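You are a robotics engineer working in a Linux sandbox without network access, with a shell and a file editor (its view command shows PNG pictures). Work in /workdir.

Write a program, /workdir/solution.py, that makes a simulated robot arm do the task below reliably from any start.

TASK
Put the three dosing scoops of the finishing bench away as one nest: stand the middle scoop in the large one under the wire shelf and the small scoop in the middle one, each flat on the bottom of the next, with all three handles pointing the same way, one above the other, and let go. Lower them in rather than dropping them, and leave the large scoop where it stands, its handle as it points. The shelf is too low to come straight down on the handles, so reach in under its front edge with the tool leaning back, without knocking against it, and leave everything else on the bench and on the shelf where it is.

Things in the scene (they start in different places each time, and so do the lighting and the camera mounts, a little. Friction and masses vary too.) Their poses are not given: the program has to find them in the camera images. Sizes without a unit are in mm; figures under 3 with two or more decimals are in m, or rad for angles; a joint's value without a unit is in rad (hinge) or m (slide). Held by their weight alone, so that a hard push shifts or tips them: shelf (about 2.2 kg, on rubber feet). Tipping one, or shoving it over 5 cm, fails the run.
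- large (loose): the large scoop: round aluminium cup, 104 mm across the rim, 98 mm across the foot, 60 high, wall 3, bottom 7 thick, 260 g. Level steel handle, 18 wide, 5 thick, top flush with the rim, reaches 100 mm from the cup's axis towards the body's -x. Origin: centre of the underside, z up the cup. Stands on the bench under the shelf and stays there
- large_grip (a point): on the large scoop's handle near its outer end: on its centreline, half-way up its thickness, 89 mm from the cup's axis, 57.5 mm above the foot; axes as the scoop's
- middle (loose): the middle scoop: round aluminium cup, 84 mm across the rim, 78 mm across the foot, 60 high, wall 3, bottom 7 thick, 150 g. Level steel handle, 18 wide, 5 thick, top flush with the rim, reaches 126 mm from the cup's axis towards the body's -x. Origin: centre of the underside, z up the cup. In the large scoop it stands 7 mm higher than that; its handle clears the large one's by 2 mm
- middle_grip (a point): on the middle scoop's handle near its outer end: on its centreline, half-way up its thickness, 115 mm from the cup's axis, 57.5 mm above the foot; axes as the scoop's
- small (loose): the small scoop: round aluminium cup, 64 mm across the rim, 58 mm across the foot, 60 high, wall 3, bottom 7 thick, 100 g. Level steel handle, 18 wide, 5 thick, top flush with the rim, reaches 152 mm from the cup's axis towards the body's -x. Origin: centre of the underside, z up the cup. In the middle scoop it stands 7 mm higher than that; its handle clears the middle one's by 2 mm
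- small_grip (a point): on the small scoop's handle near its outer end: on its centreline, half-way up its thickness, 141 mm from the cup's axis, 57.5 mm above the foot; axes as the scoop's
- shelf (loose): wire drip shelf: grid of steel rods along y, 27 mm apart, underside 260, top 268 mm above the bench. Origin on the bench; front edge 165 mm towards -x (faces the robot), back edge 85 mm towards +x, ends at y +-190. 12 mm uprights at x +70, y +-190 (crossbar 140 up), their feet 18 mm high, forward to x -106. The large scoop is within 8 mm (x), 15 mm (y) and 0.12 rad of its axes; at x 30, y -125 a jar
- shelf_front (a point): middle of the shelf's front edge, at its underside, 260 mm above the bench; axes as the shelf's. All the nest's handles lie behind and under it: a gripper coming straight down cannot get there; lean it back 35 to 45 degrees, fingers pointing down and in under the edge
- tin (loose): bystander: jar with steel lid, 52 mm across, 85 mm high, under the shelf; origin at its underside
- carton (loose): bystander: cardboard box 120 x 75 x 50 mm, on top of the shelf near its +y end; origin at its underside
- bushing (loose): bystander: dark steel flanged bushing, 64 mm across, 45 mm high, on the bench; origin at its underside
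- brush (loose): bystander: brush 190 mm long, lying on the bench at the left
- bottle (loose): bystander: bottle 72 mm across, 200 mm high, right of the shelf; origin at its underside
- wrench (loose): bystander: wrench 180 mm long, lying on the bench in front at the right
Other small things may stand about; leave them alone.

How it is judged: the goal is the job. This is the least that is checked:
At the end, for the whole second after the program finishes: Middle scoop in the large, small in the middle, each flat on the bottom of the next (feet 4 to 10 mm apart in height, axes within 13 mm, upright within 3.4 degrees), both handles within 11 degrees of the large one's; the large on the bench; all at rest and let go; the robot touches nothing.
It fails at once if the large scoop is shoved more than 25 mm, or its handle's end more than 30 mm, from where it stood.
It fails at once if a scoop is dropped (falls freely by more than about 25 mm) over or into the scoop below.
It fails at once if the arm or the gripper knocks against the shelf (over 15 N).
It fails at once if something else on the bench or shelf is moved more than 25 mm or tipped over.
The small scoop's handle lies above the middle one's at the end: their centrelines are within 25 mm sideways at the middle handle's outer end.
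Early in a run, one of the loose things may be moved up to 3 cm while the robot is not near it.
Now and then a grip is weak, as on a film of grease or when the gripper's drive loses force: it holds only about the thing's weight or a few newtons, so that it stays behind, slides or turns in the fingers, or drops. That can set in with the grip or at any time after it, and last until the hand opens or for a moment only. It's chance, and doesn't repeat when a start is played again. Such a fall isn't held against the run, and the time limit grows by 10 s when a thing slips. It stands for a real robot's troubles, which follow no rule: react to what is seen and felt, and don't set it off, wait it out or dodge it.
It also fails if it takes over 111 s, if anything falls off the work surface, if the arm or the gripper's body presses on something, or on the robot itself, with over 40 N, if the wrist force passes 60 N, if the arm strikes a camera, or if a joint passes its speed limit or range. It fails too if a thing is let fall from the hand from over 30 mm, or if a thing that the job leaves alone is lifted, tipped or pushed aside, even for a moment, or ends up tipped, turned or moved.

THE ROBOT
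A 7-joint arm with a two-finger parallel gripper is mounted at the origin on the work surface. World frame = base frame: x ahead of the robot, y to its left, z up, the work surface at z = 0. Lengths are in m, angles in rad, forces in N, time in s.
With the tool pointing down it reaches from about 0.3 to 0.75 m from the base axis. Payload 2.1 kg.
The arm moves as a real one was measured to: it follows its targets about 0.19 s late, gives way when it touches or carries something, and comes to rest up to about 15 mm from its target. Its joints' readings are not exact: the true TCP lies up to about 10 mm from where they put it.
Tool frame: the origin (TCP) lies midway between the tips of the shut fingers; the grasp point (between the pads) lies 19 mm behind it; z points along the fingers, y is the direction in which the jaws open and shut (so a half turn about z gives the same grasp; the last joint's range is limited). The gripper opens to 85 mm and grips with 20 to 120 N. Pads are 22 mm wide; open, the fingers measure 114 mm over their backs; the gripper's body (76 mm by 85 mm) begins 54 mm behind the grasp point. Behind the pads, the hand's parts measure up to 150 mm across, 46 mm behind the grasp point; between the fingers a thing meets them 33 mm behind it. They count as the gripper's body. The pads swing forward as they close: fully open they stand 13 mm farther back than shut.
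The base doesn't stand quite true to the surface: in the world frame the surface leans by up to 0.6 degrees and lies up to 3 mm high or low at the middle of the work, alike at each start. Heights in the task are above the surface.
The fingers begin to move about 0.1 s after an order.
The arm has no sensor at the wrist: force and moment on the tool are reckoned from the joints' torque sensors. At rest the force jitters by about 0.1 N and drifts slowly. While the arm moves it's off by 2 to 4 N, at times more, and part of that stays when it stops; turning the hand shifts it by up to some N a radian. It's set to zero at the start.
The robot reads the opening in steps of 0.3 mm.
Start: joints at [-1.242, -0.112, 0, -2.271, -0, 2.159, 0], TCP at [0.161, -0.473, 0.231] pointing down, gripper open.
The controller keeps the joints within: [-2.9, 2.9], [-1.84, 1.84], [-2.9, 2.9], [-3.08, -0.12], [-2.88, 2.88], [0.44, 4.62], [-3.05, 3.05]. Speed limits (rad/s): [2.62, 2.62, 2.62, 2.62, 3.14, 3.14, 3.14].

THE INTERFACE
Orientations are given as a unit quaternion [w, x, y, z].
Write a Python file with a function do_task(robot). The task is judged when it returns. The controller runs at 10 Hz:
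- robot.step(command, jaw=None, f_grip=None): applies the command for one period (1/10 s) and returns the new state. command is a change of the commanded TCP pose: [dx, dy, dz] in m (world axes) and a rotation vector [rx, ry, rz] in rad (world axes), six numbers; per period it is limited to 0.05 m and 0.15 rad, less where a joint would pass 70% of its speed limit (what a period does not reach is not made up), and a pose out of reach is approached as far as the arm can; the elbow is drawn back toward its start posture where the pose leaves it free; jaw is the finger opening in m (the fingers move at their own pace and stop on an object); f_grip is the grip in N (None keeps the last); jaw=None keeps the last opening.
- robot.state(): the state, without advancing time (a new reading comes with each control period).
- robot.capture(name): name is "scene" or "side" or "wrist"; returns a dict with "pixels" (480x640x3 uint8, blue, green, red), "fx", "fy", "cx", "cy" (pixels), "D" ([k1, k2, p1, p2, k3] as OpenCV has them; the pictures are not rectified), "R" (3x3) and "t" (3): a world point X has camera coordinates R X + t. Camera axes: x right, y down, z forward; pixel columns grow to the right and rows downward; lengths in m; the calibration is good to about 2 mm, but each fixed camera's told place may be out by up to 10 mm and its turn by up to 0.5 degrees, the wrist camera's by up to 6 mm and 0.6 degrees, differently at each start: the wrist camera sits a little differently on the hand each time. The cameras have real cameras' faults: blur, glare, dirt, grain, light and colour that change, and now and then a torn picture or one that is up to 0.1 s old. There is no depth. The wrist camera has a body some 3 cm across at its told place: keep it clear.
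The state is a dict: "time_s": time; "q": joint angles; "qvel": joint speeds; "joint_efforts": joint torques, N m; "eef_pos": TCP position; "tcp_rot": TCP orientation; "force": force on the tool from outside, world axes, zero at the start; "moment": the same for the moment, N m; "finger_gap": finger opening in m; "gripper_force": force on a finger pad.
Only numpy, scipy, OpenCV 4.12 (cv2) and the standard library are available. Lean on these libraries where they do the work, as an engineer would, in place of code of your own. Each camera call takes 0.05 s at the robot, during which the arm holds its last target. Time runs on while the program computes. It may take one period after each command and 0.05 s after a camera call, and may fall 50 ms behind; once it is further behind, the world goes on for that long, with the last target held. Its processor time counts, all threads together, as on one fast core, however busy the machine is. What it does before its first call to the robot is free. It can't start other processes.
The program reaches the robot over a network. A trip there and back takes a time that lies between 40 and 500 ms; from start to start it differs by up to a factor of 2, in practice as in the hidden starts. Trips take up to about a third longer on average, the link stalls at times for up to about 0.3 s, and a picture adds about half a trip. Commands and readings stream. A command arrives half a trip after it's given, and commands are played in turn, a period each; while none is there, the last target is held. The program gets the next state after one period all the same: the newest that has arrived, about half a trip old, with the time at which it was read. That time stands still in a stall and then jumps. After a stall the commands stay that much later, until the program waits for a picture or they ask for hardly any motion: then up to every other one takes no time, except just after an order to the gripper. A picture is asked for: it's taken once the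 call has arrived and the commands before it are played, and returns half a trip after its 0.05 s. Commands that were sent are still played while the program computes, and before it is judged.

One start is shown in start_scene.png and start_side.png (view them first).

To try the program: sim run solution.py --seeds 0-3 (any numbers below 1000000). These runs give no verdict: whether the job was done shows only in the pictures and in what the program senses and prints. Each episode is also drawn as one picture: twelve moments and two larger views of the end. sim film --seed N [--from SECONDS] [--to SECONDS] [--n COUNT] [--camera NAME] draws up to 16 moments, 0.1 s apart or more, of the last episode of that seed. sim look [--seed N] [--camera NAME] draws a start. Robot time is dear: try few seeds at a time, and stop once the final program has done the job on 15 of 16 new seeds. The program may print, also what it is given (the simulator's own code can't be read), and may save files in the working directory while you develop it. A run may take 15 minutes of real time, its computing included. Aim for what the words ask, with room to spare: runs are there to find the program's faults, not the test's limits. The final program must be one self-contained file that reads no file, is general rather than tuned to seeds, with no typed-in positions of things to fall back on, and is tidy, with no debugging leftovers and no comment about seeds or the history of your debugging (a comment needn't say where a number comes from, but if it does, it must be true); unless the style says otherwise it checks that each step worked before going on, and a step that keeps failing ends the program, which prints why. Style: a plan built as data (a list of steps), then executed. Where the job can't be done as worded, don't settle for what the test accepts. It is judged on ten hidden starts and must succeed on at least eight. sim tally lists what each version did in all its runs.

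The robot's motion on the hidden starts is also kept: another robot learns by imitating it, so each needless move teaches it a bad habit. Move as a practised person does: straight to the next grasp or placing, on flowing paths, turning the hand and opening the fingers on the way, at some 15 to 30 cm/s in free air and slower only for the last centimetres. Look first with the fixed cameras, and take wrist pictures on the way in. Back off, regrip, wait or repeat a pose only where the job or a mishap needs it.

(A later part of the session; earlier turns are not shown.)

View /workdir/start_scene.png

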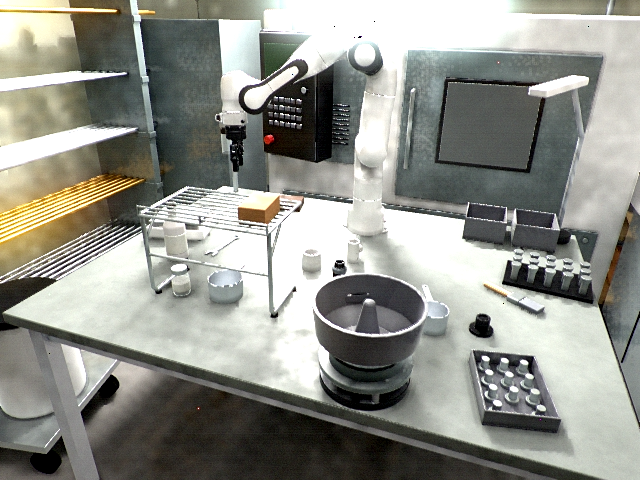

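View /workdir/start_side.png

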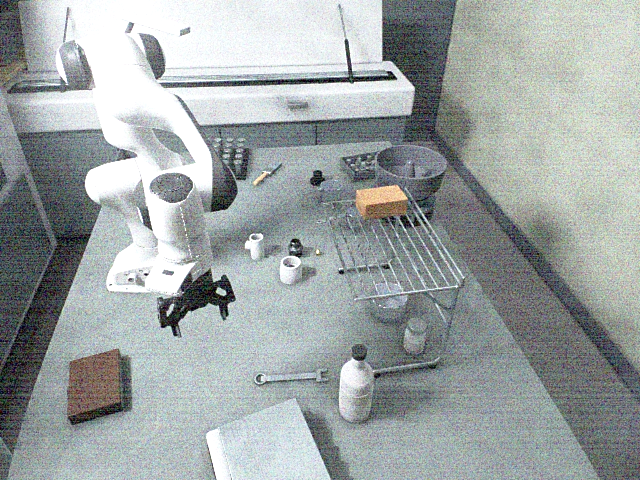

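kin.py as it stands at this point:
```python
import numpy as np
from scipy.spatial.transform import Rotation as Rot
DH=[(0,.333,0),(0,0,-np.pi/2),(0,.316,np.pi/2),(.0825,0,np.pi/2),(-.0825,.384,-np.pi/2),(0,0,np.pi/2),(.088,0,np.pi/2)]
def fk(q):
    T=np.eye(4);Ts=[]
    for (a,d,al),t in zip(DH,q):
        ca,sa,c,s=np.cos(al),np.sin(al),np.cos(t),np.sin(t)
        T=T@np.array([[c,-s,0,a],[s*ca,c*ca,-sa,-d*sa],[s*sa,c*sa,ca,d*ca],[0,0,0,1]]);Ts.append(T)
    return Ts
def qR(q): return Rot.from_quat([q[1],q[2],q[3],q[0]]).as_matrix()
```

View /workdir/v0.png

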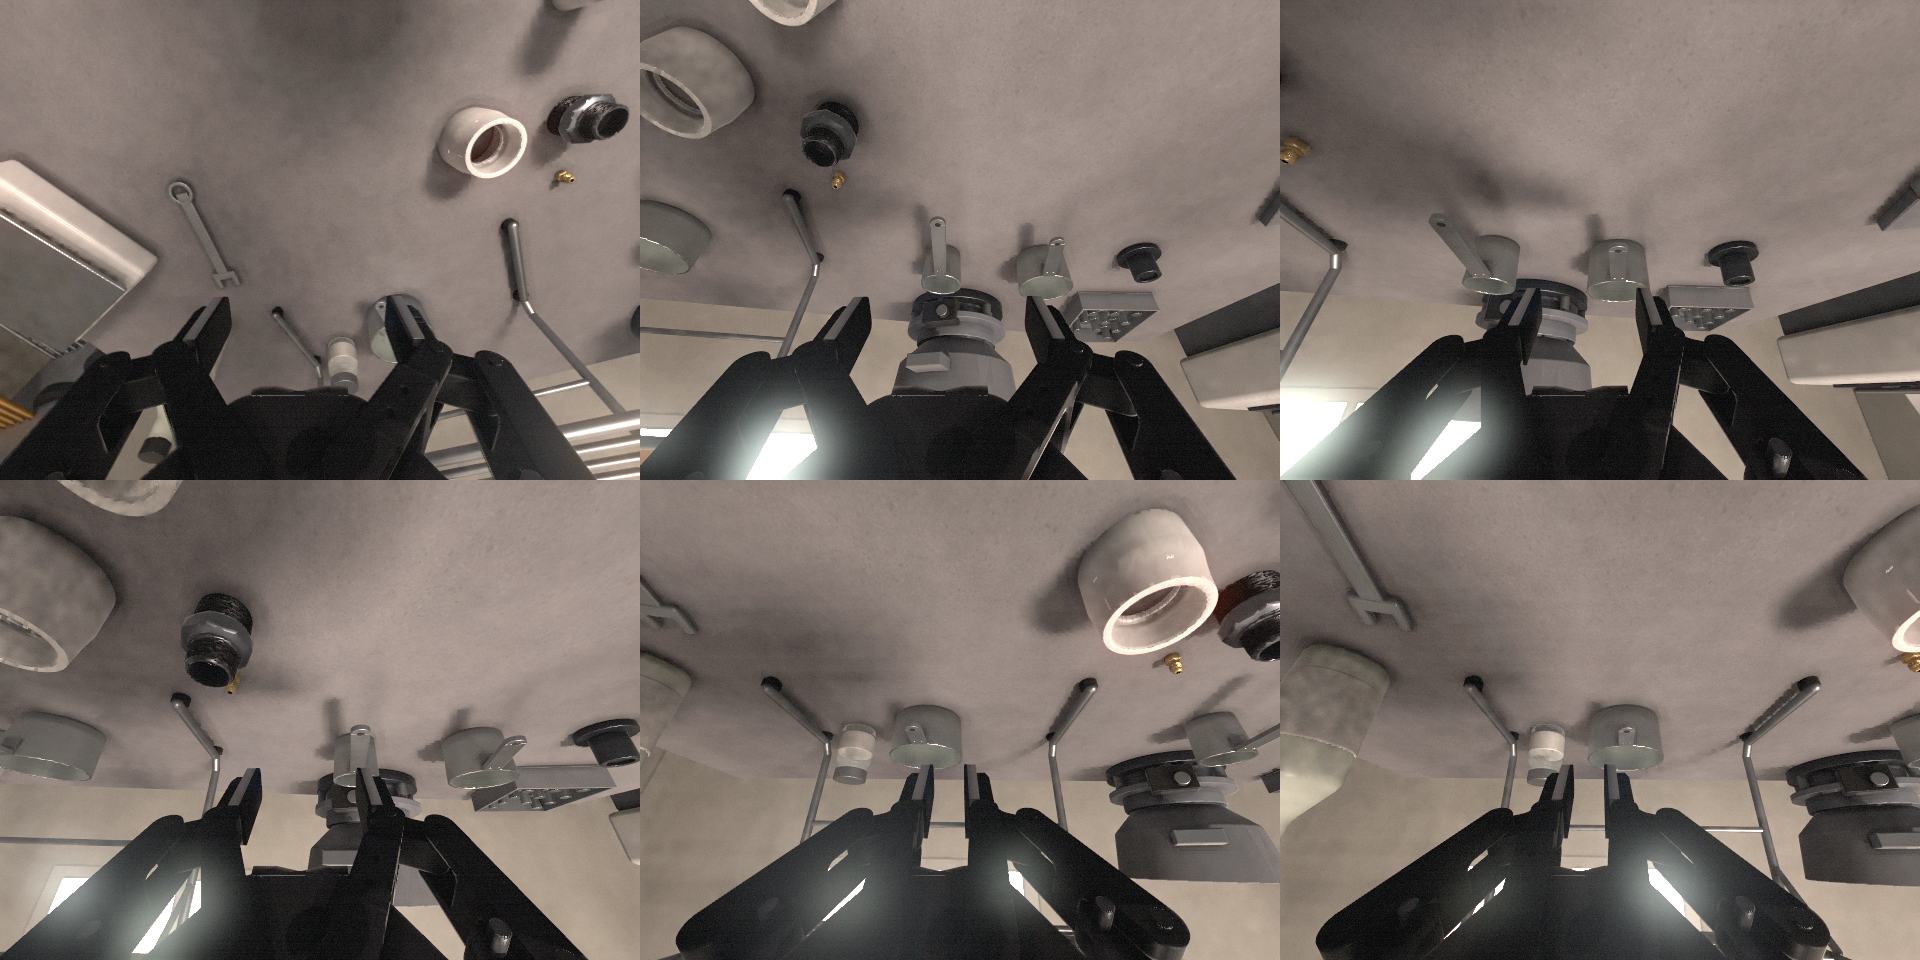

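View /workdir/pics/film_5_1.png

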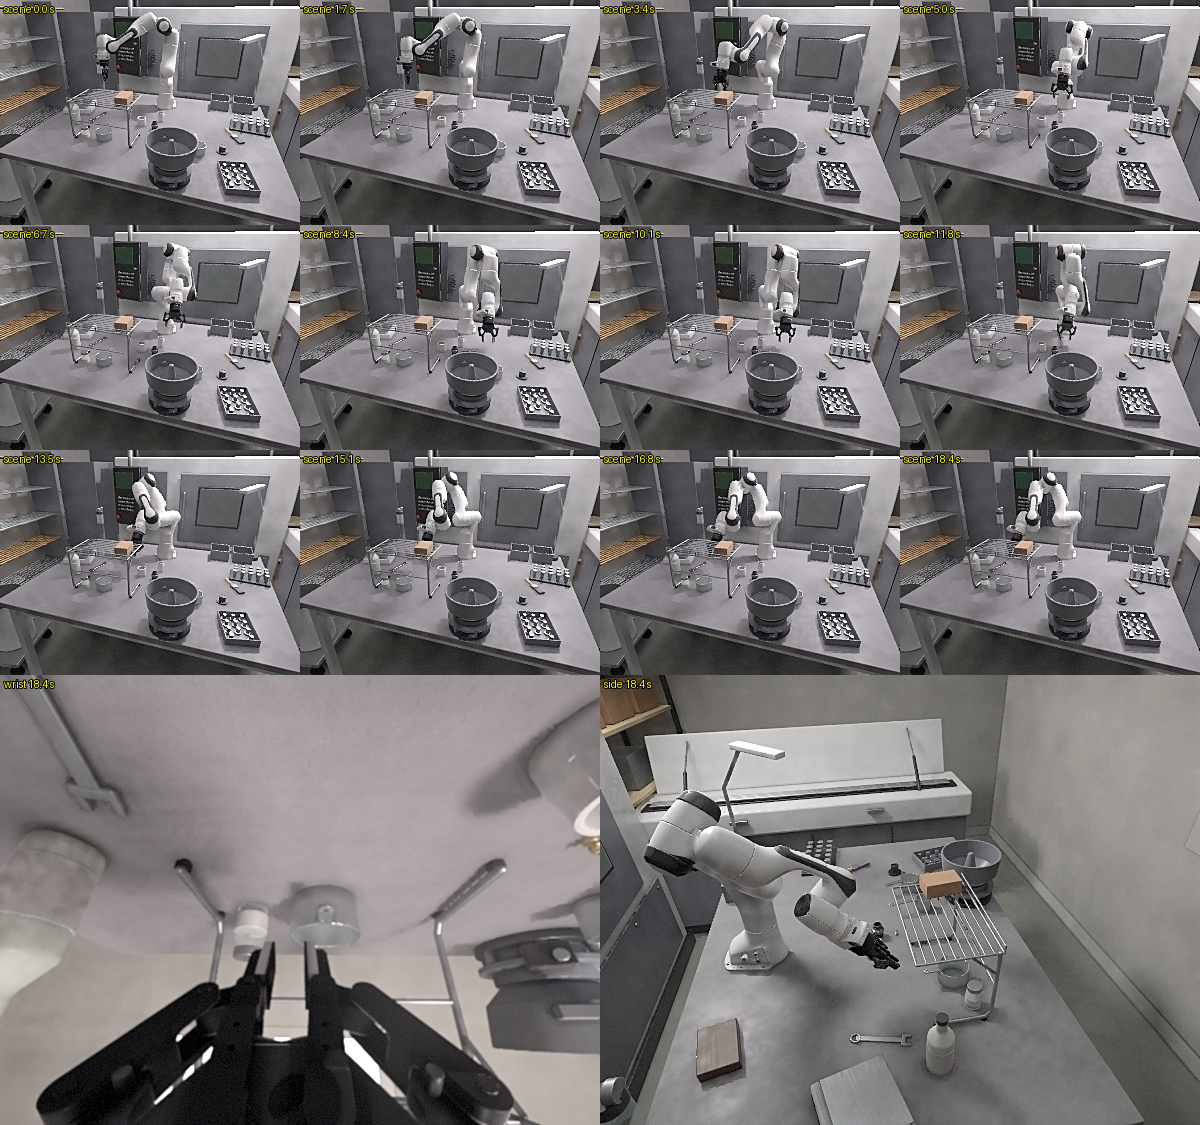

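```bash
cd /workdir; cat >> kin.py <<'E'
Q0=np.array([-1.242,-0.112,0,-2.271,0,2.159,0])
LO=np.array([-2.9,-1.84,-2.9,-3.08,-2.88,.44,-3.05]);HI=np.array([2.9,1.84,2.9,-.12,2.88,4.62,3.05])
VM=np.array([2.62]*4+[3.14]*3)
def tcp(q):
    Ts=fk(q);T=Ts[-1];p=T[:3,3]+.2804*T[:3,2]
    J=np.array([np.r_[np.cross(t[:3,2],p-t[:3,3]),t[:3,2]] for t in Ts]).T
    return p,T[:3,:3],J
def tool(yaw,lean): return Rot.from_euler('ZYX',[yaw,-lean,np.pi])
def ikstep(q,dp,dR,k,it,lam,wr=1.):
    p0,R0,_=tcp(q);pt=p0+dp;Rt=dR@R0;q1=q.copy();W=np.array([1,1,1,wr,wr,wr])
    for i in range(it):
        p,R,J=tcp(q1);e=np.r_[pt-p,Rot.from_matrix(Rt@R.T).as_rotvec()]*W;J=J*W[:,None]
        Jp=J.T@np.linalg.inv(J@J.T+lam**2*np.eye(6))
        d=Jp@e
        if i==0: d+=(np.eye(7)-np.linalg.pinv(J)@J)@(Q0-q1)*k
        q1=np.clip(q1+d,LO,HI)
    s=np.max(np.abs(q1-q)/(.07*VM))
    return (q+(q1-q)/s if s>1 else q1),s
def simulate(V,k=.05,it=4,lam=.01,wr=1.,q=None):
    q=Q0.copy() if q is None else q;out=[];ss=[]
    for a,b in zip(V[:-1],V[1:]):
        q,s=ikstep(q,b[:3]-a[:3],(tool(*b[3:5])*tool(*a[3:5]).inv()).as_matrix(),k,it,lam,wr);out.append(q);ss.append(s)
    return np.array(out),np.array(ss)
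E
python3 - <<'E'
import pickle,numpy as np
from kin import *
np.set_printoptions(precision=3,suppress=True,linewidth=200)
d=pickle.load(open(f'data/p1_0.pkl','rb'))
V=np.array([d['log'][0][0]]+[v for v,s in d['log']])
P=[p for p in d['pics'] if p['name']=='wrist' and p['i']]
for p in P: print(p['tag'],p['s']['q'])
for k in (0,.005,.01,.02,.04,.08,.15):
    Q,ss=simulate(V,k);print(k)
    for p in P: print('  ',p['tag'],Q[p['i']-1],(tcp(Q[p['i']-1])[0]-V[p['i']][:3])*1e3)
E
```

View /workdir/v3.png

```text
B [-0.794 -0.413  0.121 -2.685  0.15   2.499 -0.337]
Cm [ 0.061 -0.6    0.545 -3.046  0.571  3.054 -0.138]
C [ 0.063 -0.585  0.548 -3.045  0.572  3.069 -0.137]
D [-1.111 -0.251  1.879 -2.882  0.36   3.612  0.228]
E [-0.79   0.028  1.24  -3.073  0.44   3.846 -0.085]
F0 [-2.296  0.744  1.799 -2.872  0.843  3.527 -1.592]
F [-2.298  0.664  1.549 -2.745  0.407  3.339 -1.361]
0
   B [-0.835 -0.445  0.16  -2.709  0.223  2.511 -0.405] [-1.347 -0.972 -0.068]
   Cm [ 0.039 -0.586  0.621 -3.024  0.74   3.065 -0.223] [-1.347 -0.972 -0.068]
   C [ 0.039 -0.586  0.621 -3.024  0.74   3.065 -0.223] [-1.347 -0.972 -0.068]
   D [-0.074  0.424  0.987 -2.694  0.934  4.026 -0.526] [-1.347 -0.973 -0.068]
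   E [-0.554  0.172  1.07  -3.065  0.544  4.001 -0.173] [-1.347 -0.973 -0.068]
   F0 [-1.146  0.1    0.331 -2.772 -1.043  3.852  0.32 ] [54.904 16.486 44.422]
   F [-1.229  0.275  0.274 -2.518 -1.3    3.823  0.456] [54.904 16.486 44.422]
0.005
   B [-0.833 -0.445  0.158 -2.709  0.222  2.511 -0.404] [-1.347 -0.972 -0.068]
   Cm [ 0.046 -0.584  0.608 -3.027  0.715  3.068 -0.205] [-1.347 -0.972 -0.068]
   C [ 0.048 -0.584  0.604 -3.028  0.707  3.069 -0.199] [-1.347 -0.972 -0.068]
   D [-0.103  0.43   1.016 -2.695  0.939  4.031 -0.539] [-1.626 -2.164  0.997]
   E [-0.548  0.147  1.056 -3.072  0.522  3.985 -0.149] [-1.626 -2.164  0.997]
   F0 [-1.09   0.096  0.271 -2.765 -1.062  3.854  0.342] [55.083 15.89  46.159]
   F [-1.179  0.27   0.222 -2.509 -1.314  3.835  0.479] [55.083 15.89  46.159]
0.01
   B [-0.832 -0.445  0.156 -2.709  0.221  2.511 -0.403] [-1.347 -0.972 -0.068]
   Cm [ 0.053 -0.583  0.596 -3.029  0.691  3.071 -0.188] [-1.347 -0.972 -0.068]
   C [ 0.057 -0.582  0.588 -3.031  0.675  3.073 -0.177] [-1.347 -0.972 -0.068]
   D [-0.117  0.381  1.016 -2.721  0.929  3.987 -0.518] [-2.917 -8.326  3.707]
   E [-0.525  0.066  0.993 -3.08   0.428  3.93  -0.071] [ 4.943 -4.633  9.291]
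   F0 [-0.991  0.088  0.15  -2.738 -1.131  3.851  0.402] [54.293 11.011 49.935]
   F [-1.094  0.265  0.124 -2.476 -1.37   3.851  0.544] [54.293 11.011 49.935]
0.02
   B [-0.829 -0.445  0.153 -2.709  0.219  2.511 -0.402] [-1.347 -0.972 -0.068]
   Cm [ 0.064 -0.581  0.575 -3.034  0.648  3.076 -0.158] [-1.347 -0.972 -0.068]
   C [ 0.071 -0.58   0.561 -3.037  0.619  3.08  -0.137] [-1.347 -0.972 -0.068]
   D [-1.095 -0.29   1.866 -2.881  0.322  3.621  0.292] [ -6.496 -25.212  12.362]
   E [-0.746 -0.178  1.125 -3.08   0.15   3.791  0.207] [23.715 -6.02  38.063]
   F0 [-0.897  0.04   0.031 -2.704 -1.244  3.824  0.52 ] [51.633  3.977 64.169]
   F [-1.032  0.228  0.048 -2.441 -1.457  3.847  0.651] [51.633  3.977 64.169]
0.04
   B [-0.823 -0.444  0.148 -2.709  0.215  2.512 -0.399] [-1.347 -0.972 -0.068]
   Cm [ 0.081 -0.579  0.541 -3.041  0.578  3.084 -0.108] [-1.347 -0.972 -0.068]
   C [ 0.091 -0.578  0.517 -3.046  0.527  3.088 -0.072] [-1.347 -0.972 -0.068]
   D [-1.091 -0.35   1.836 -2.879  0.185  3.626  0.435] [ -5.364 -19.959  10.123]
   E [-0.93  -0.203  1.309 -3.079  0.1    3.811  0.27 ] [21.936 -1.424 33.006]
   F0 [-0.986  0.048  0.129 -2.723 -1.21   3.83   0.477] [51.046  9.514 59.56 ]
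   F [-1.135  0.235  0.158 -2.463 -1.436  3.832  0.605] [51.046  9.514 59.56 ]
0.08
   B [-0.815 -0.444  0.139 -2.709  0.209  2.513 -0.394] [-1.347 -0.972 -0.068]
   Cm [ 0.1   -0.577  0.495 -3.05   0.476  3.092 -0.037] [-1.347 -0.972 -0.068]
   C [ 0.113 -0.577  0.461 -3.056  0.398  3.097  0.017] [-1.347 -0.972 -0.068]
   D [-1.089 -0.41   1.809 -2.873  0.056  3.634  0.571] [ -4.223 -15.118   8.276]
   E [-1.051 -0.218  1.438 -3.079  0.082  3.831  0.304] [19.74   1.733 27.917]
   F0 [-1.022  0.057  0.177 -2.737 -1.176  3.838  0.441] [52.091 13.986 56.825]
   F [-1.2    0.243  0.23  -2.479 -1.412  3.823  0.567] [52.091 13.986 56.825]
0.15
   B [-0.806 -0.443  0.13  -2.71   0.202  2.513 -0.39 ] [-1.347 -0.972 -0.068]
   Cm [ 0.117 -0.576  0.447 -3.058  0.368  3.098  0.038] [-1.347 -0.972 -0.068]
   C [ 0.129 -0.576  0.409 -3.063  0.275  3.102  0.101] [-1.347 -0.972 -0.068]
   D [-1.096 -0.442  1.804 -2.867 -0.008  3.641  0.64 ] [ -3.584 -12.109   6.735]
   E [-1.124 -0.228  1.516 -3.079  0.072  3.844  0.325] [18.073  3.27  24.163]
   F0 [-1.058  0.064  0.222 -2.744 -1.151  3.842  0.418] [53.59  16.514 55.469]
   F [-1.245  0.25   0.282 -2.488 -1.392  3.816  0.541] [53.59  16.514 55.469]
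```

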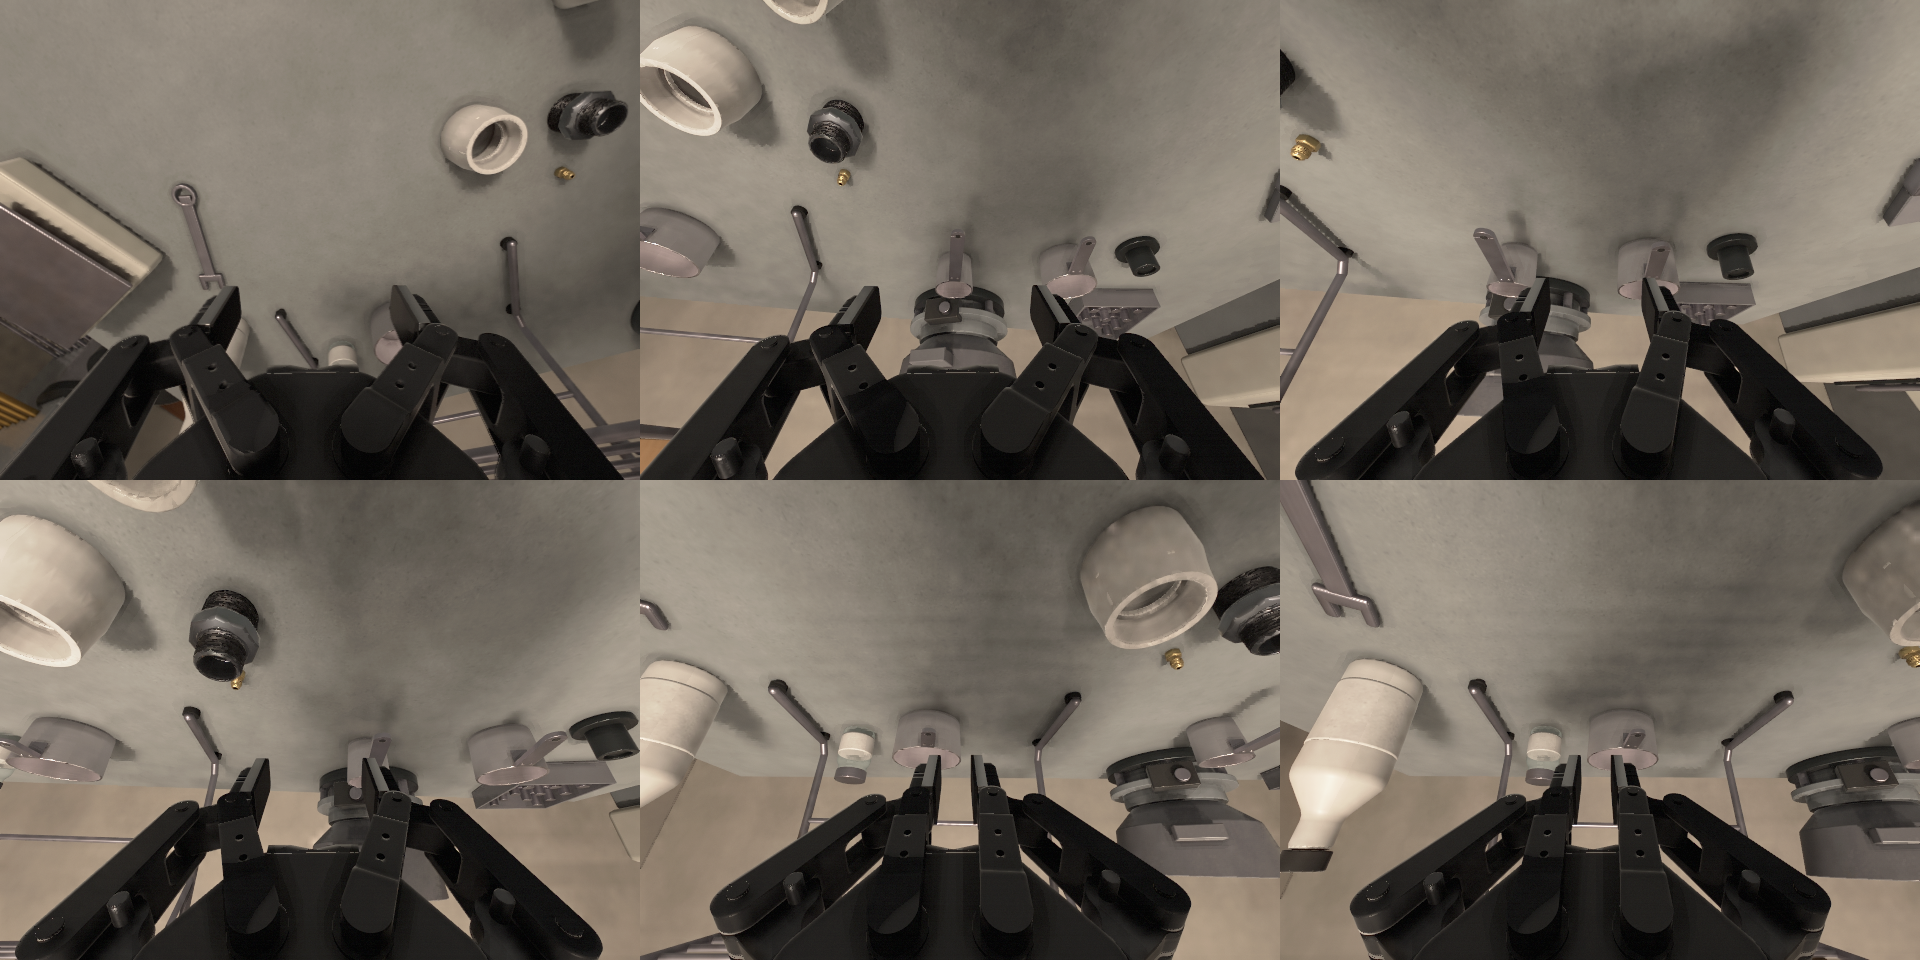

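```bash
cd /workdir; cat > route.py <<'E'
from kin import *
from scipy.interpolate import CubicSpline
np.set_printoptions(precision=2,suppress=True,linewidth=200)
def seg(P,v=.22):
    P=np.array(P);u=np.r_[0,np.cumsum(np.linalg.norm(np.diff(P*[1,1,1,.25,.25],axis=0),axis=1))]
    sp=CubicSpline(u/u[-1],P,bc_type='natural');n=int((u[-1]/v+.6)*10);t=np.linspace(0,1,n+1)[1:]
    a=min(.5,6/n);vv=np.minimum(1,np.minimum(t-.5/n,1-t+.5/n)/a);s=np.cumsum(vv)/vv.sum()
    return list(sp(s))+[P[-1]]*5
L=np.radians(44)
def pose(c,r,z,back=0,up=0): return np.array([c[0]-(r+back)*np.cos(c[2]),c[1]-(r+back)*np.sin(c[2]),z+up,c[2],L])
def run(M,S,N,xc,zc,k,verbose=False,back=.03,up=.05):
    V=[np.array([.161,-.473,.231,-1.242,0])];marks=[]
    def go(n,*P,v=.22): V.extend(seg([V[-1],*P],v));marks.append((n,len(V)-2))
    go('preM',[.33,-.40,.135,-.85,L*.85],[xc-.015,-.2,zc,-.35,L],[xc,0,zc,0,L],pose(M,.11,.052,back,up))
    go('M',pose(M,.11,.052),v=.08)
    go('hov',pose(M,.11,.052,0,.05),pose(M,.11,.052,0,.08)+[-.005,-.07,0,-.05,0],[xc,0,.13,0,L],pose(N,.11,.13,.03)+[0,.08,0,0,0],pose(N,.11,.125))
    go('N',pose(N,.11,.06),v=.06)
    go('preS',pose(N,.11,.06,.04,.04),[xc-.01,-.17,zc,0,L],[xc,-.03,zc,0,L],pose(S,.136,.052,back*.5,up))
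    go('S',pose(S,.136,.052),v=.08)
    go('hov',pose(S,.136,.052,0,.05),[xc,0.02,.13,0,L],pose(N,.136,.135,.02)+[0,.08,0,0,0],pose(N,.136,.132))
    go('N',pose(N,.136,.067),v=.06)
    V=np.array(V);Q,ss=simulate(V,k)
    if verbose:
        for i in range(0,len(Q),3): print(i,V[i+1],Q[i],round(ss[i],2))
    return Q,ss,marks
if __name__=='__main__':
    run([.61,.32,.25],[.62,.125,.07],[.625,-.28,0],.48,.11,.025,True)
    rng=np.random.default_rng(0)
    for xc in(.47,.485,.5):
      for t in range(8):
        r=lambda a:rng.uniform(-1,1,3)*a
        M,S,N=[.61,.32,.25]+r([.03,.03,.3]),[.62,.125,.1]+r([.03,.03,.3]),[.625,-.28,0]+r([.02,.03,.2])
        Q,ss,m=run(M,S,N,xc,.11,.025)
        print(xc,S,'smax',ss.max().round(2),ss.argmax(),'q4',Q[:,3].min().round(2),Q[:,3].argmin(),'q2',Q[20:,1].min().round(2),'q3',abs(Q[:,2]).max().round(2),'q5',abs(Q[:,4]).max().round(2),'q6',Q[:,5].max().round(2))
E
python3 route.py
```

```text
0 [ 0.16 -0.47  0.23 -1.24  0.01] [-1.24 -0.11  0.   -2.28  0.    2.17 -0.  ] 0.04
3 [ 0.18 -0.47  0.22 -1.2   0.08] [-1.22 -0.15  0.02 -2.37  0.    2.3  -0.  ] 0.29
6 [ 0.21 -0.46  0.2  -1.13  0.24] [-1.18 -0.19  0.05 -2.54  0.02  2.6  -0.02] 0.51
9 [ 0.25 -0.45  0.17 -1.04  0.41] [-1.12 -0.16  0.08 -2.69  0.07  2.94 -0.07] 0.51
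12 [ 0.29 -0.42  0.15 -0.94  0.56] [-0.83 -0.09 -0.1  -2.77  0.25  3.22 -0.22] 1.5
15 [ 0.33 -0.4   0.13 -0.84  0.66] [-0.28 -0.06 -0.64 -2.8   0.05  3.35 -0.08] 1.41
18 [ 0.37 -0.36  0.12 -0.72  0.73] [-0.2   0.03 -0.7  -2.84 -0.25  3.53  0.16] 0.23
21 [ 0.41 -0.31  0.12 -0.6   0.76] [-0.21  0.07 -0.58 -2.86 -0.27  3.63  0.17] 0.22
24 [ 0.44 -0.26  0.11 -0.47  0.77] [-0.21  0.08 -0.46 -2.89 -0.25  3.67  0.14] 0.21
27 [ 0.46 -0.2   0.11 -0.35  0.77] [-0.2   0.06 -0.35 -2.91 -0.22  3.68  0.11] 0.2
30 [ 0.48 -0.14  0.11 -0.23  0.77] [-0.18  0.04 -0.24 -2.95 -0.19  3.69  0.08] 0.2
33 [ 0.48 -0.08  0.11 -0.12  0.77] [-0.15  0.01 -0.12 -2.99 -0.12  3.71  0.05] 0.22
36 [ 0.48 -0.02  0.11 -0.02  0.77] [-0.1  -0.    0.02 -3.02 -0.02  3.72  0.02] 0.26
39 [0.48 0.05 0.11 0.06 0.77] [-0.03 -0.    0.17 -3.02  0.15  3.72 -0.01] 0.29
42 [0.48 0.11 0.11 0.12 0.77] [ 0.05  0.03  0.32 -2.98  0.37  3.72 -0.07] 0.36
45 [0.48 0.18 0.11 0.17 0.77] [ 0.15  0.09  0.45 -2.9   0.62  3.73 -0.18] 0.4
48 [0.48 0.24 0.1  0.22 0.77] [ 0.27  0.18  0.51 -2.77  0.87  3.74 -0.33] 0.34
51 [0.47 0.28 0.1  0.25 0.77] [ 0.34  0.24  0.53 -2.67  1.    3.75 -0.43] 0.14
54 [0.47 0.29 0.1  0.25 0.77] [ 0.34  0.25  0.54 -2.65  1.03  3.76 -0.46] 0.02
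57 [0.47 0.29 0.1  0.25 0.77] [ 0.33  0.25  0.55 -2.65  1.03  3.76 -0.46] 0.02
60 [0.48 0.29 0.1  0.25 0.77] [ 0.32  0.27  0.56 -2.64  1.02  3.77 -0.46] 0.05
63 [0.48 0.29 0.09 0.25 0.77] [ 0.31  0.33  0.55 -2.62  0.98  3.8  -0.44] 0.14
66 [0.49 0.29 0.07 0.25 0.77] [ 0.31  0.42  0.53 -2.58  0.91  3.84 -0.42] 0.15
69 [0.5  0.29 0.05 0.25 0.77] [ 0.31  0.47  0.51 -2.55  0.88  3.86 -0.42] 0.07
72 [0.5  0.29 0.05 0.25 0.77] [ 0.32  0.47  0.5  -2.54  0.87  3.86 -0.41] 0.01
75 [0.5  0.29 0.05 0.25 0.77] [ 0.32  0.47  0.49 -2.55  0.87  3.86 -0.41] 0.01
78 [0.5  0.29 0.06 0.25 0.77] [ 0.33  0.44  0.49 -2.55  0.9   3.83 -0.42] 0.12
81 [0.5  0.29 0.1  0.25 0.77] [ 0.37  0.31  0.48 -2.55  1.04  3.73 -0.53] 0.3
84 [0.5  0.24 0.13 0.21 0.77] [ 0.28  0.13  0.49 -2.68  1.02  3.64 -0.5 ] 0.33
87 [0.49 0.17 0.14 0.15 0.77] [ 0.13 -0.01  0.47 -2.85  0.77  3.59 -0.3 ] 0.42
90 [0.49 0.11 0.14 0.08 0.77] [ 0.02 -0.08  0.38 -2.96  0.49  3.59 -0.13] 0.42
93 [0.48 0.04 0.13 0.03 0.77] [-0.08 -0.11  0.24 -3.02  0.21  3.61 -0.01] 0.43
96 [ 0.48 -0.02  0.13 -0.01  0.77] [-0.2  -0.11  0.06 -3.04 -0.12  3.63  0.07] 0.56
99 [ 0.47 -0.09  0.13 -0.01  0.77] [-0.33 -0.07 -0.15 -2.98 -0.56  3.63  0.2 ] 0.72
102 [ 0.48 -0.15  0.13 -0.01  0.77] [-0.47  0.03 -0.28 -2.81 -1.03  3.65  0.44] 0.67
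105 [ 0.49 -0.22  0.13  0.    0.77] [-0.6   0.18 -0.28 -2.56 -1.36  3.69  0.68] 0.46
108 [ 0.51 -0.26  0.13  0.    0.77] [-0.68  0.3  -0.24 -2.36 -1.53  3.72  0.84] 0.3
111 [ 0.52 -0.28  0.12  0.    0.77] [-0.73  0.34 -0.21 -2.29 -1.58  3.72  0.9 ] 0.06
114 [ 0.52 -0.28  0.12  0.    0.77] [-0.75  0.33 -0.18 -2.29 -1.59  3.71  0.9 ] 0.05
117 [ 0.52 -0.28  0.12  0.    0.77] [-0.78  0.33 -0.15 -2.29 -1.59  3.71  0.9 ] 0.05
120 [ 0.52 -0.28  0.12  0.    0.77] [-0.81  0.35 -0.12 -2.3  -1.55  3.7   0.84] 0.12
123 [ 0.52 -0.28  0.1   0.    0.77] [-0.85  0.38 -0.08 -2.33 -1.45  3.69  0.72] 0.2
126 [ 0.52 -0.28  0.08  0.    0.77] [-0.87  0.43 -0.05 -2.35 -1.34  3.69  0.59] 0.19
129 [ 0.52 -0.28  0.06  0.    0.77] [-0.9   0.46 -0.02 -2.37 -1.26  3.69  0.5 ] 0.12
132 [ 0.52 -0.28  0.06  0.    0.77] [-0.93  0.47  0.02 -2.37 -1.23  3.69  0.46] 0.07
135 [ 0.52 -0.28  0.06  0.    0.77] [-0.97  0.47  0.06 -2.38 -1.22  3.67  0.44] 0.07
138 [ 0.51 -0.28  0.06 -0.    0.77] [-1.01  0.47  0.09 -2.38 -1.23  3.66  0.43] 0.09
141 [ 0.49 -0.28  0.08 -0.    0.77] [-1.1   0.4   0.13 -2.41 -1.38  3.65  0.54] 0.31
144 [ 0.47 -0.26  0.11  0.    0.77] [-1.14  0.26  0.15 -2.53 -1.42  3.67  0.58] 0.37
147 [ 0.47 -0.18  0.11  0.    0.77] [-1.03  0.13  0.21 -2.78 -1.01  3.68  0.3 ] 0.75
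150 [ 0.48 -0.11  0.11 -0.    0.77] [-0.85  0.05  0.32 -2.94 -0.57  3.7   0.13] 0.6
153 [ 0.48 -0.04  0.11 -0.    0.77] [-0.69  0.01  0.46 -3.01 -0.22  3.72  0.06] 0.5
156 [0.48 0.02 0.11 0.02 0.77] [-0.54 -0.    0.61 -3.03  0.11  3.73  0.  ] 0.52
159 [0.47 0.08 0.1  0.05 0.77] [-0.4   0.04  0.75 -3.    0.43  3.76 -0.09] 0.41
162 [0.47 0.11 0.1  0.07 0.77] [-0.32  0.08  0.79 -2.97  0.57  3.77 -0.15] 0.13
165 [0.47 0.11 0.1  0.07 0.77] [-0.31  0.08  0.79 -2.97  0.58  3.77 -0.15] 0.01
168 [0.47 0.11 0.1  0.07 0.77] [-0.31  0.08  0.78 -2.97  0.58  3.77 -0.15] 0.01
171 [0.47 0.11 0.1  0.07 0.77] [-0.3   0.13  0.77 -2.96  0.59  3.81 -0.18] 0.14
174 [0.48 0.11 0.08 0.07 0.77] [-0.27  0.26  0.72 -2.92  0.59  3.9  -0.22] 0.27
177 [0.48 0.12 0.06 0.07 0.77] [-0.24  0.36  0.67 -2.88  0.57  3.97 -0.25] 0.14
180 [0.48 0.12 0.05 0.07 0.77] [-0.22  0.39  0.64 -2.86  0.56  3.99 -0.25] 0.04
183 [0.48 0.12 0.05 0.07 0.77] [-0.2   0.39  0.63 -2.87  0.55  3.98 -0.24] 0.03
186 [0.48 0.12 0.05 0.07 0.77] [-0.19  0.37  0.62 -2.87  0.55  3.97 -0.23] 0.07
189 [0.48 0.12 0.08 0.07 0.77] [-0.2   0.21  0.66 -2.9   0.59  3.84 -0.21] 0.41
192 [0.48 0.09 0.12 0.05 0.77] [-0.29 -0.04  0.65 -2.98  0.43  3.65 -0.07] 0.49
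195 [ 0.48  0.01  0.13 -0.    0.77] [-0.4  -0.12  0.4  -3.04 -0.    3.63  0.1 ] 0.66
198 [ 0.47 -0.06  0.13 -0.02  0.77] [-0.5  -0.11  0.13 -3.02 -0.45  3.63  0.2 ] 0.69
201 [ 0.47 -0.13  0.13 -0.01  0.77] [-0.6  -0.05 -0.08 -2.9  -0.91  3.63  0.37] 0.69
204 [ 0.47 -0.19  0.14 -0.    0.77] [-0.72  0.08 -0.16 -2.7  -1.29  3.67  0.59] 0.5
207 [ 0.48 -0.25  0.13  0.    0.77] [-0.8   0.21 -0.15 -2.48 -1.52  3.71  0.78] 0.37
210 [ 0.49 -0.28  0.13  0.    0.77] [-0.84  0.28 -0.14 -2.36 -1.62  3.72  0.87] 0.13
213 [ 0.49 -0.28  0.13  0.    0.77] [-0.86  0.28 -0.12 -2.35 -1.63  3.72  0.88] 0.04
216 [ 0.49 -0.28  0.13  0.    0.77] [-0.88  0.28 -0.1  -2.35 -1.63  3.71  0.88] 0.03
219 [ 0.49 -0.28  0.13  0.    0.77] [-0.9   0.29 -0.08 -2.36 -1.6   3.71  0.84] 0.08
222 [ 0.49 -0.28  0.11  0.    0.77] [-0.93  0.32 -0.05 -2.38 -1.52  3.7   0.74] 0.19
225 [ 0.49 -0.28  0.09  0.    0.77] [-0.95  0.36 -0.02 -2.41 -1.41  3.7   0.61] 0.2
228 [ 0.49 -0.28  0.08  0.    0.77] [-0.97  0.4   0.   -2.43 -1.31  3.7   0.49] 0.15
231 [ 0.49 -0.28  0.07  0.    0.77] [-1.    0.42  0.03 -2.44 -1.26  3.7   0.44] 0.06
234 [ 0.49 -0.28  0.07  0.    0.77] [-1.03  0.43  0.06 -2.44 -1.26  3.69  0.42] 0.06
237 [ 0.49 -0.28  0.07  0.    0.77] [-1.06  0.43  0.09 -2.44 -1.25  3.68  0.41] 0.05
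0.47 [0.59 0.14 0.35] smax 2.55 13 q4 -3.07 161 q2 -0.17 q3 0.73 q5 1.64 q6 3.99
0.47 [0.64 0.1  0.24] smax 2.52 13 q4 -3.08 196 q2 -0.22 q3 0.74 q5 1.63 q6 4.04
0.47 [0.6  0.14 0.19] smax 2.53 13 q4 -3.07 164 q2 -0.15 q3 0.74 q5 1.91 q6 4.03
0.47 [ 0.63  0.12 -0.12] smax 2.45 13 q4 -3.06 96 q2 -0.13 q3 0.87 q5 1.41 q6 4.01
0.47 [ 0.61  0.13 -0.01] smax 2.4 13 q4 -3.06 198 q2 -0.13 q3 0.93 q5 1.55 q6 4.03
0.47 [0.6  0.14 0.27] smax 2.46 13 q4 -3.08 156 q2 -0.16 q3 0.71 q5 0.95 q6 3.99
0.47 [ 0.64  0.11 -0.17] smax 2.48 13 q4 -3.06 93 q2 -0.13 q3 0.85 q5 1.23 q6 4.0
0.47 [0.6  0.15 0.02] smax 2.45 13 q4 -3.06 94 q2 -0.13 q3 0.8 q5 1.83 q6 4.03
0.485 [0.62 0.13 0.4 ] smax 2.49 13 q4 -3.03 201 q2 -0.14 q3 0.75 q5 1.87 q6 3.86
0.485 [0.61 0.14 0.23] smax 2.47 13 q4 -3.03 162 q2 -0.11 q3 0.73 q5 1.86 q6 3.96
0.485 [0.64 0.15 0.37] smax 2.56 13 q4 -3.05 204 q2 -0.15 q3 0.78 q5 1.81 q6 4.04
0.485 [ 0.64  0.15 -0.04] smax 2.55 13 q4 -3.03 204 q2 -0.1 q3 0.77 q5 1.83 q6 3.96
0.485 [ 0.59  0.14 -0.19] smax 2.5 13 q4 -3.02 95 q2 -0.11 q3 0.78 q5 1.83 q6 4.06
0.485 [0.61 0.12 0.38] smax 2.52 13 q4 -3.03 202 q2 -0.17 q3 0.77 q5 1.62 q6 4.05
0.485 [0.61 0.13 0.13] smax 2.52 13 q4 -3.05 158 q2 -0.13 q3 0.82 q5 1.53 q6 3.99
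0.485 [0.65 0.12 0.13] smax 2.5 13 q4 -3.05 195 q2 -0.14 q3 0.74 q5 1.1 q6 3.92
0.5 [0.64 0.12 0.3 ] smax 2.55 13 q4 -3.05 204 q2 -0.17 q3 0.81 q5 1.64 q6 4.04
0.5 [0.65 0.1  0.32] smax 2.5 13 q4 -3.04 197 q2 -0.15 q3 0.76 q5 1.6 q6 3.83
0.5 [0.61 0.11 0.32] smax 2.48 13 q4 -3.03 168 q2 -0.1 q3 0.77 q5 1.52 q6 3.91
0.5 [0.64 0.14 0.2 ] smax 2.56 13 q4 -2.99 197 q2 -0.1 q3 0.81 q5 1.77 q6 3.89
0.5 [ 0.63  0.14 -0.1 ] smax 2.56 13 q4 -2.99 200 q2 -0.09 q3 0.81 q5 1.57 q6 3.99
0.5 [0.62 0.1  0.39] smax 2.52 13 q4 -3.0 201 q2 -0.11 q3 0.78 q5 1.89 q6 3.86
0.5 [ 0.6   0.14 -0.08] smax 2.53 13 q4 -3.0 160 q2 -0.08 q3 0.8 q5 1.84 q6 4.02
0.5 [ 0.6   0.12 -0.16] smax 2.47 13 q4 -3.0 90 q2 -0.12 q3 0.86 q5 1.65 q6 4.05
```

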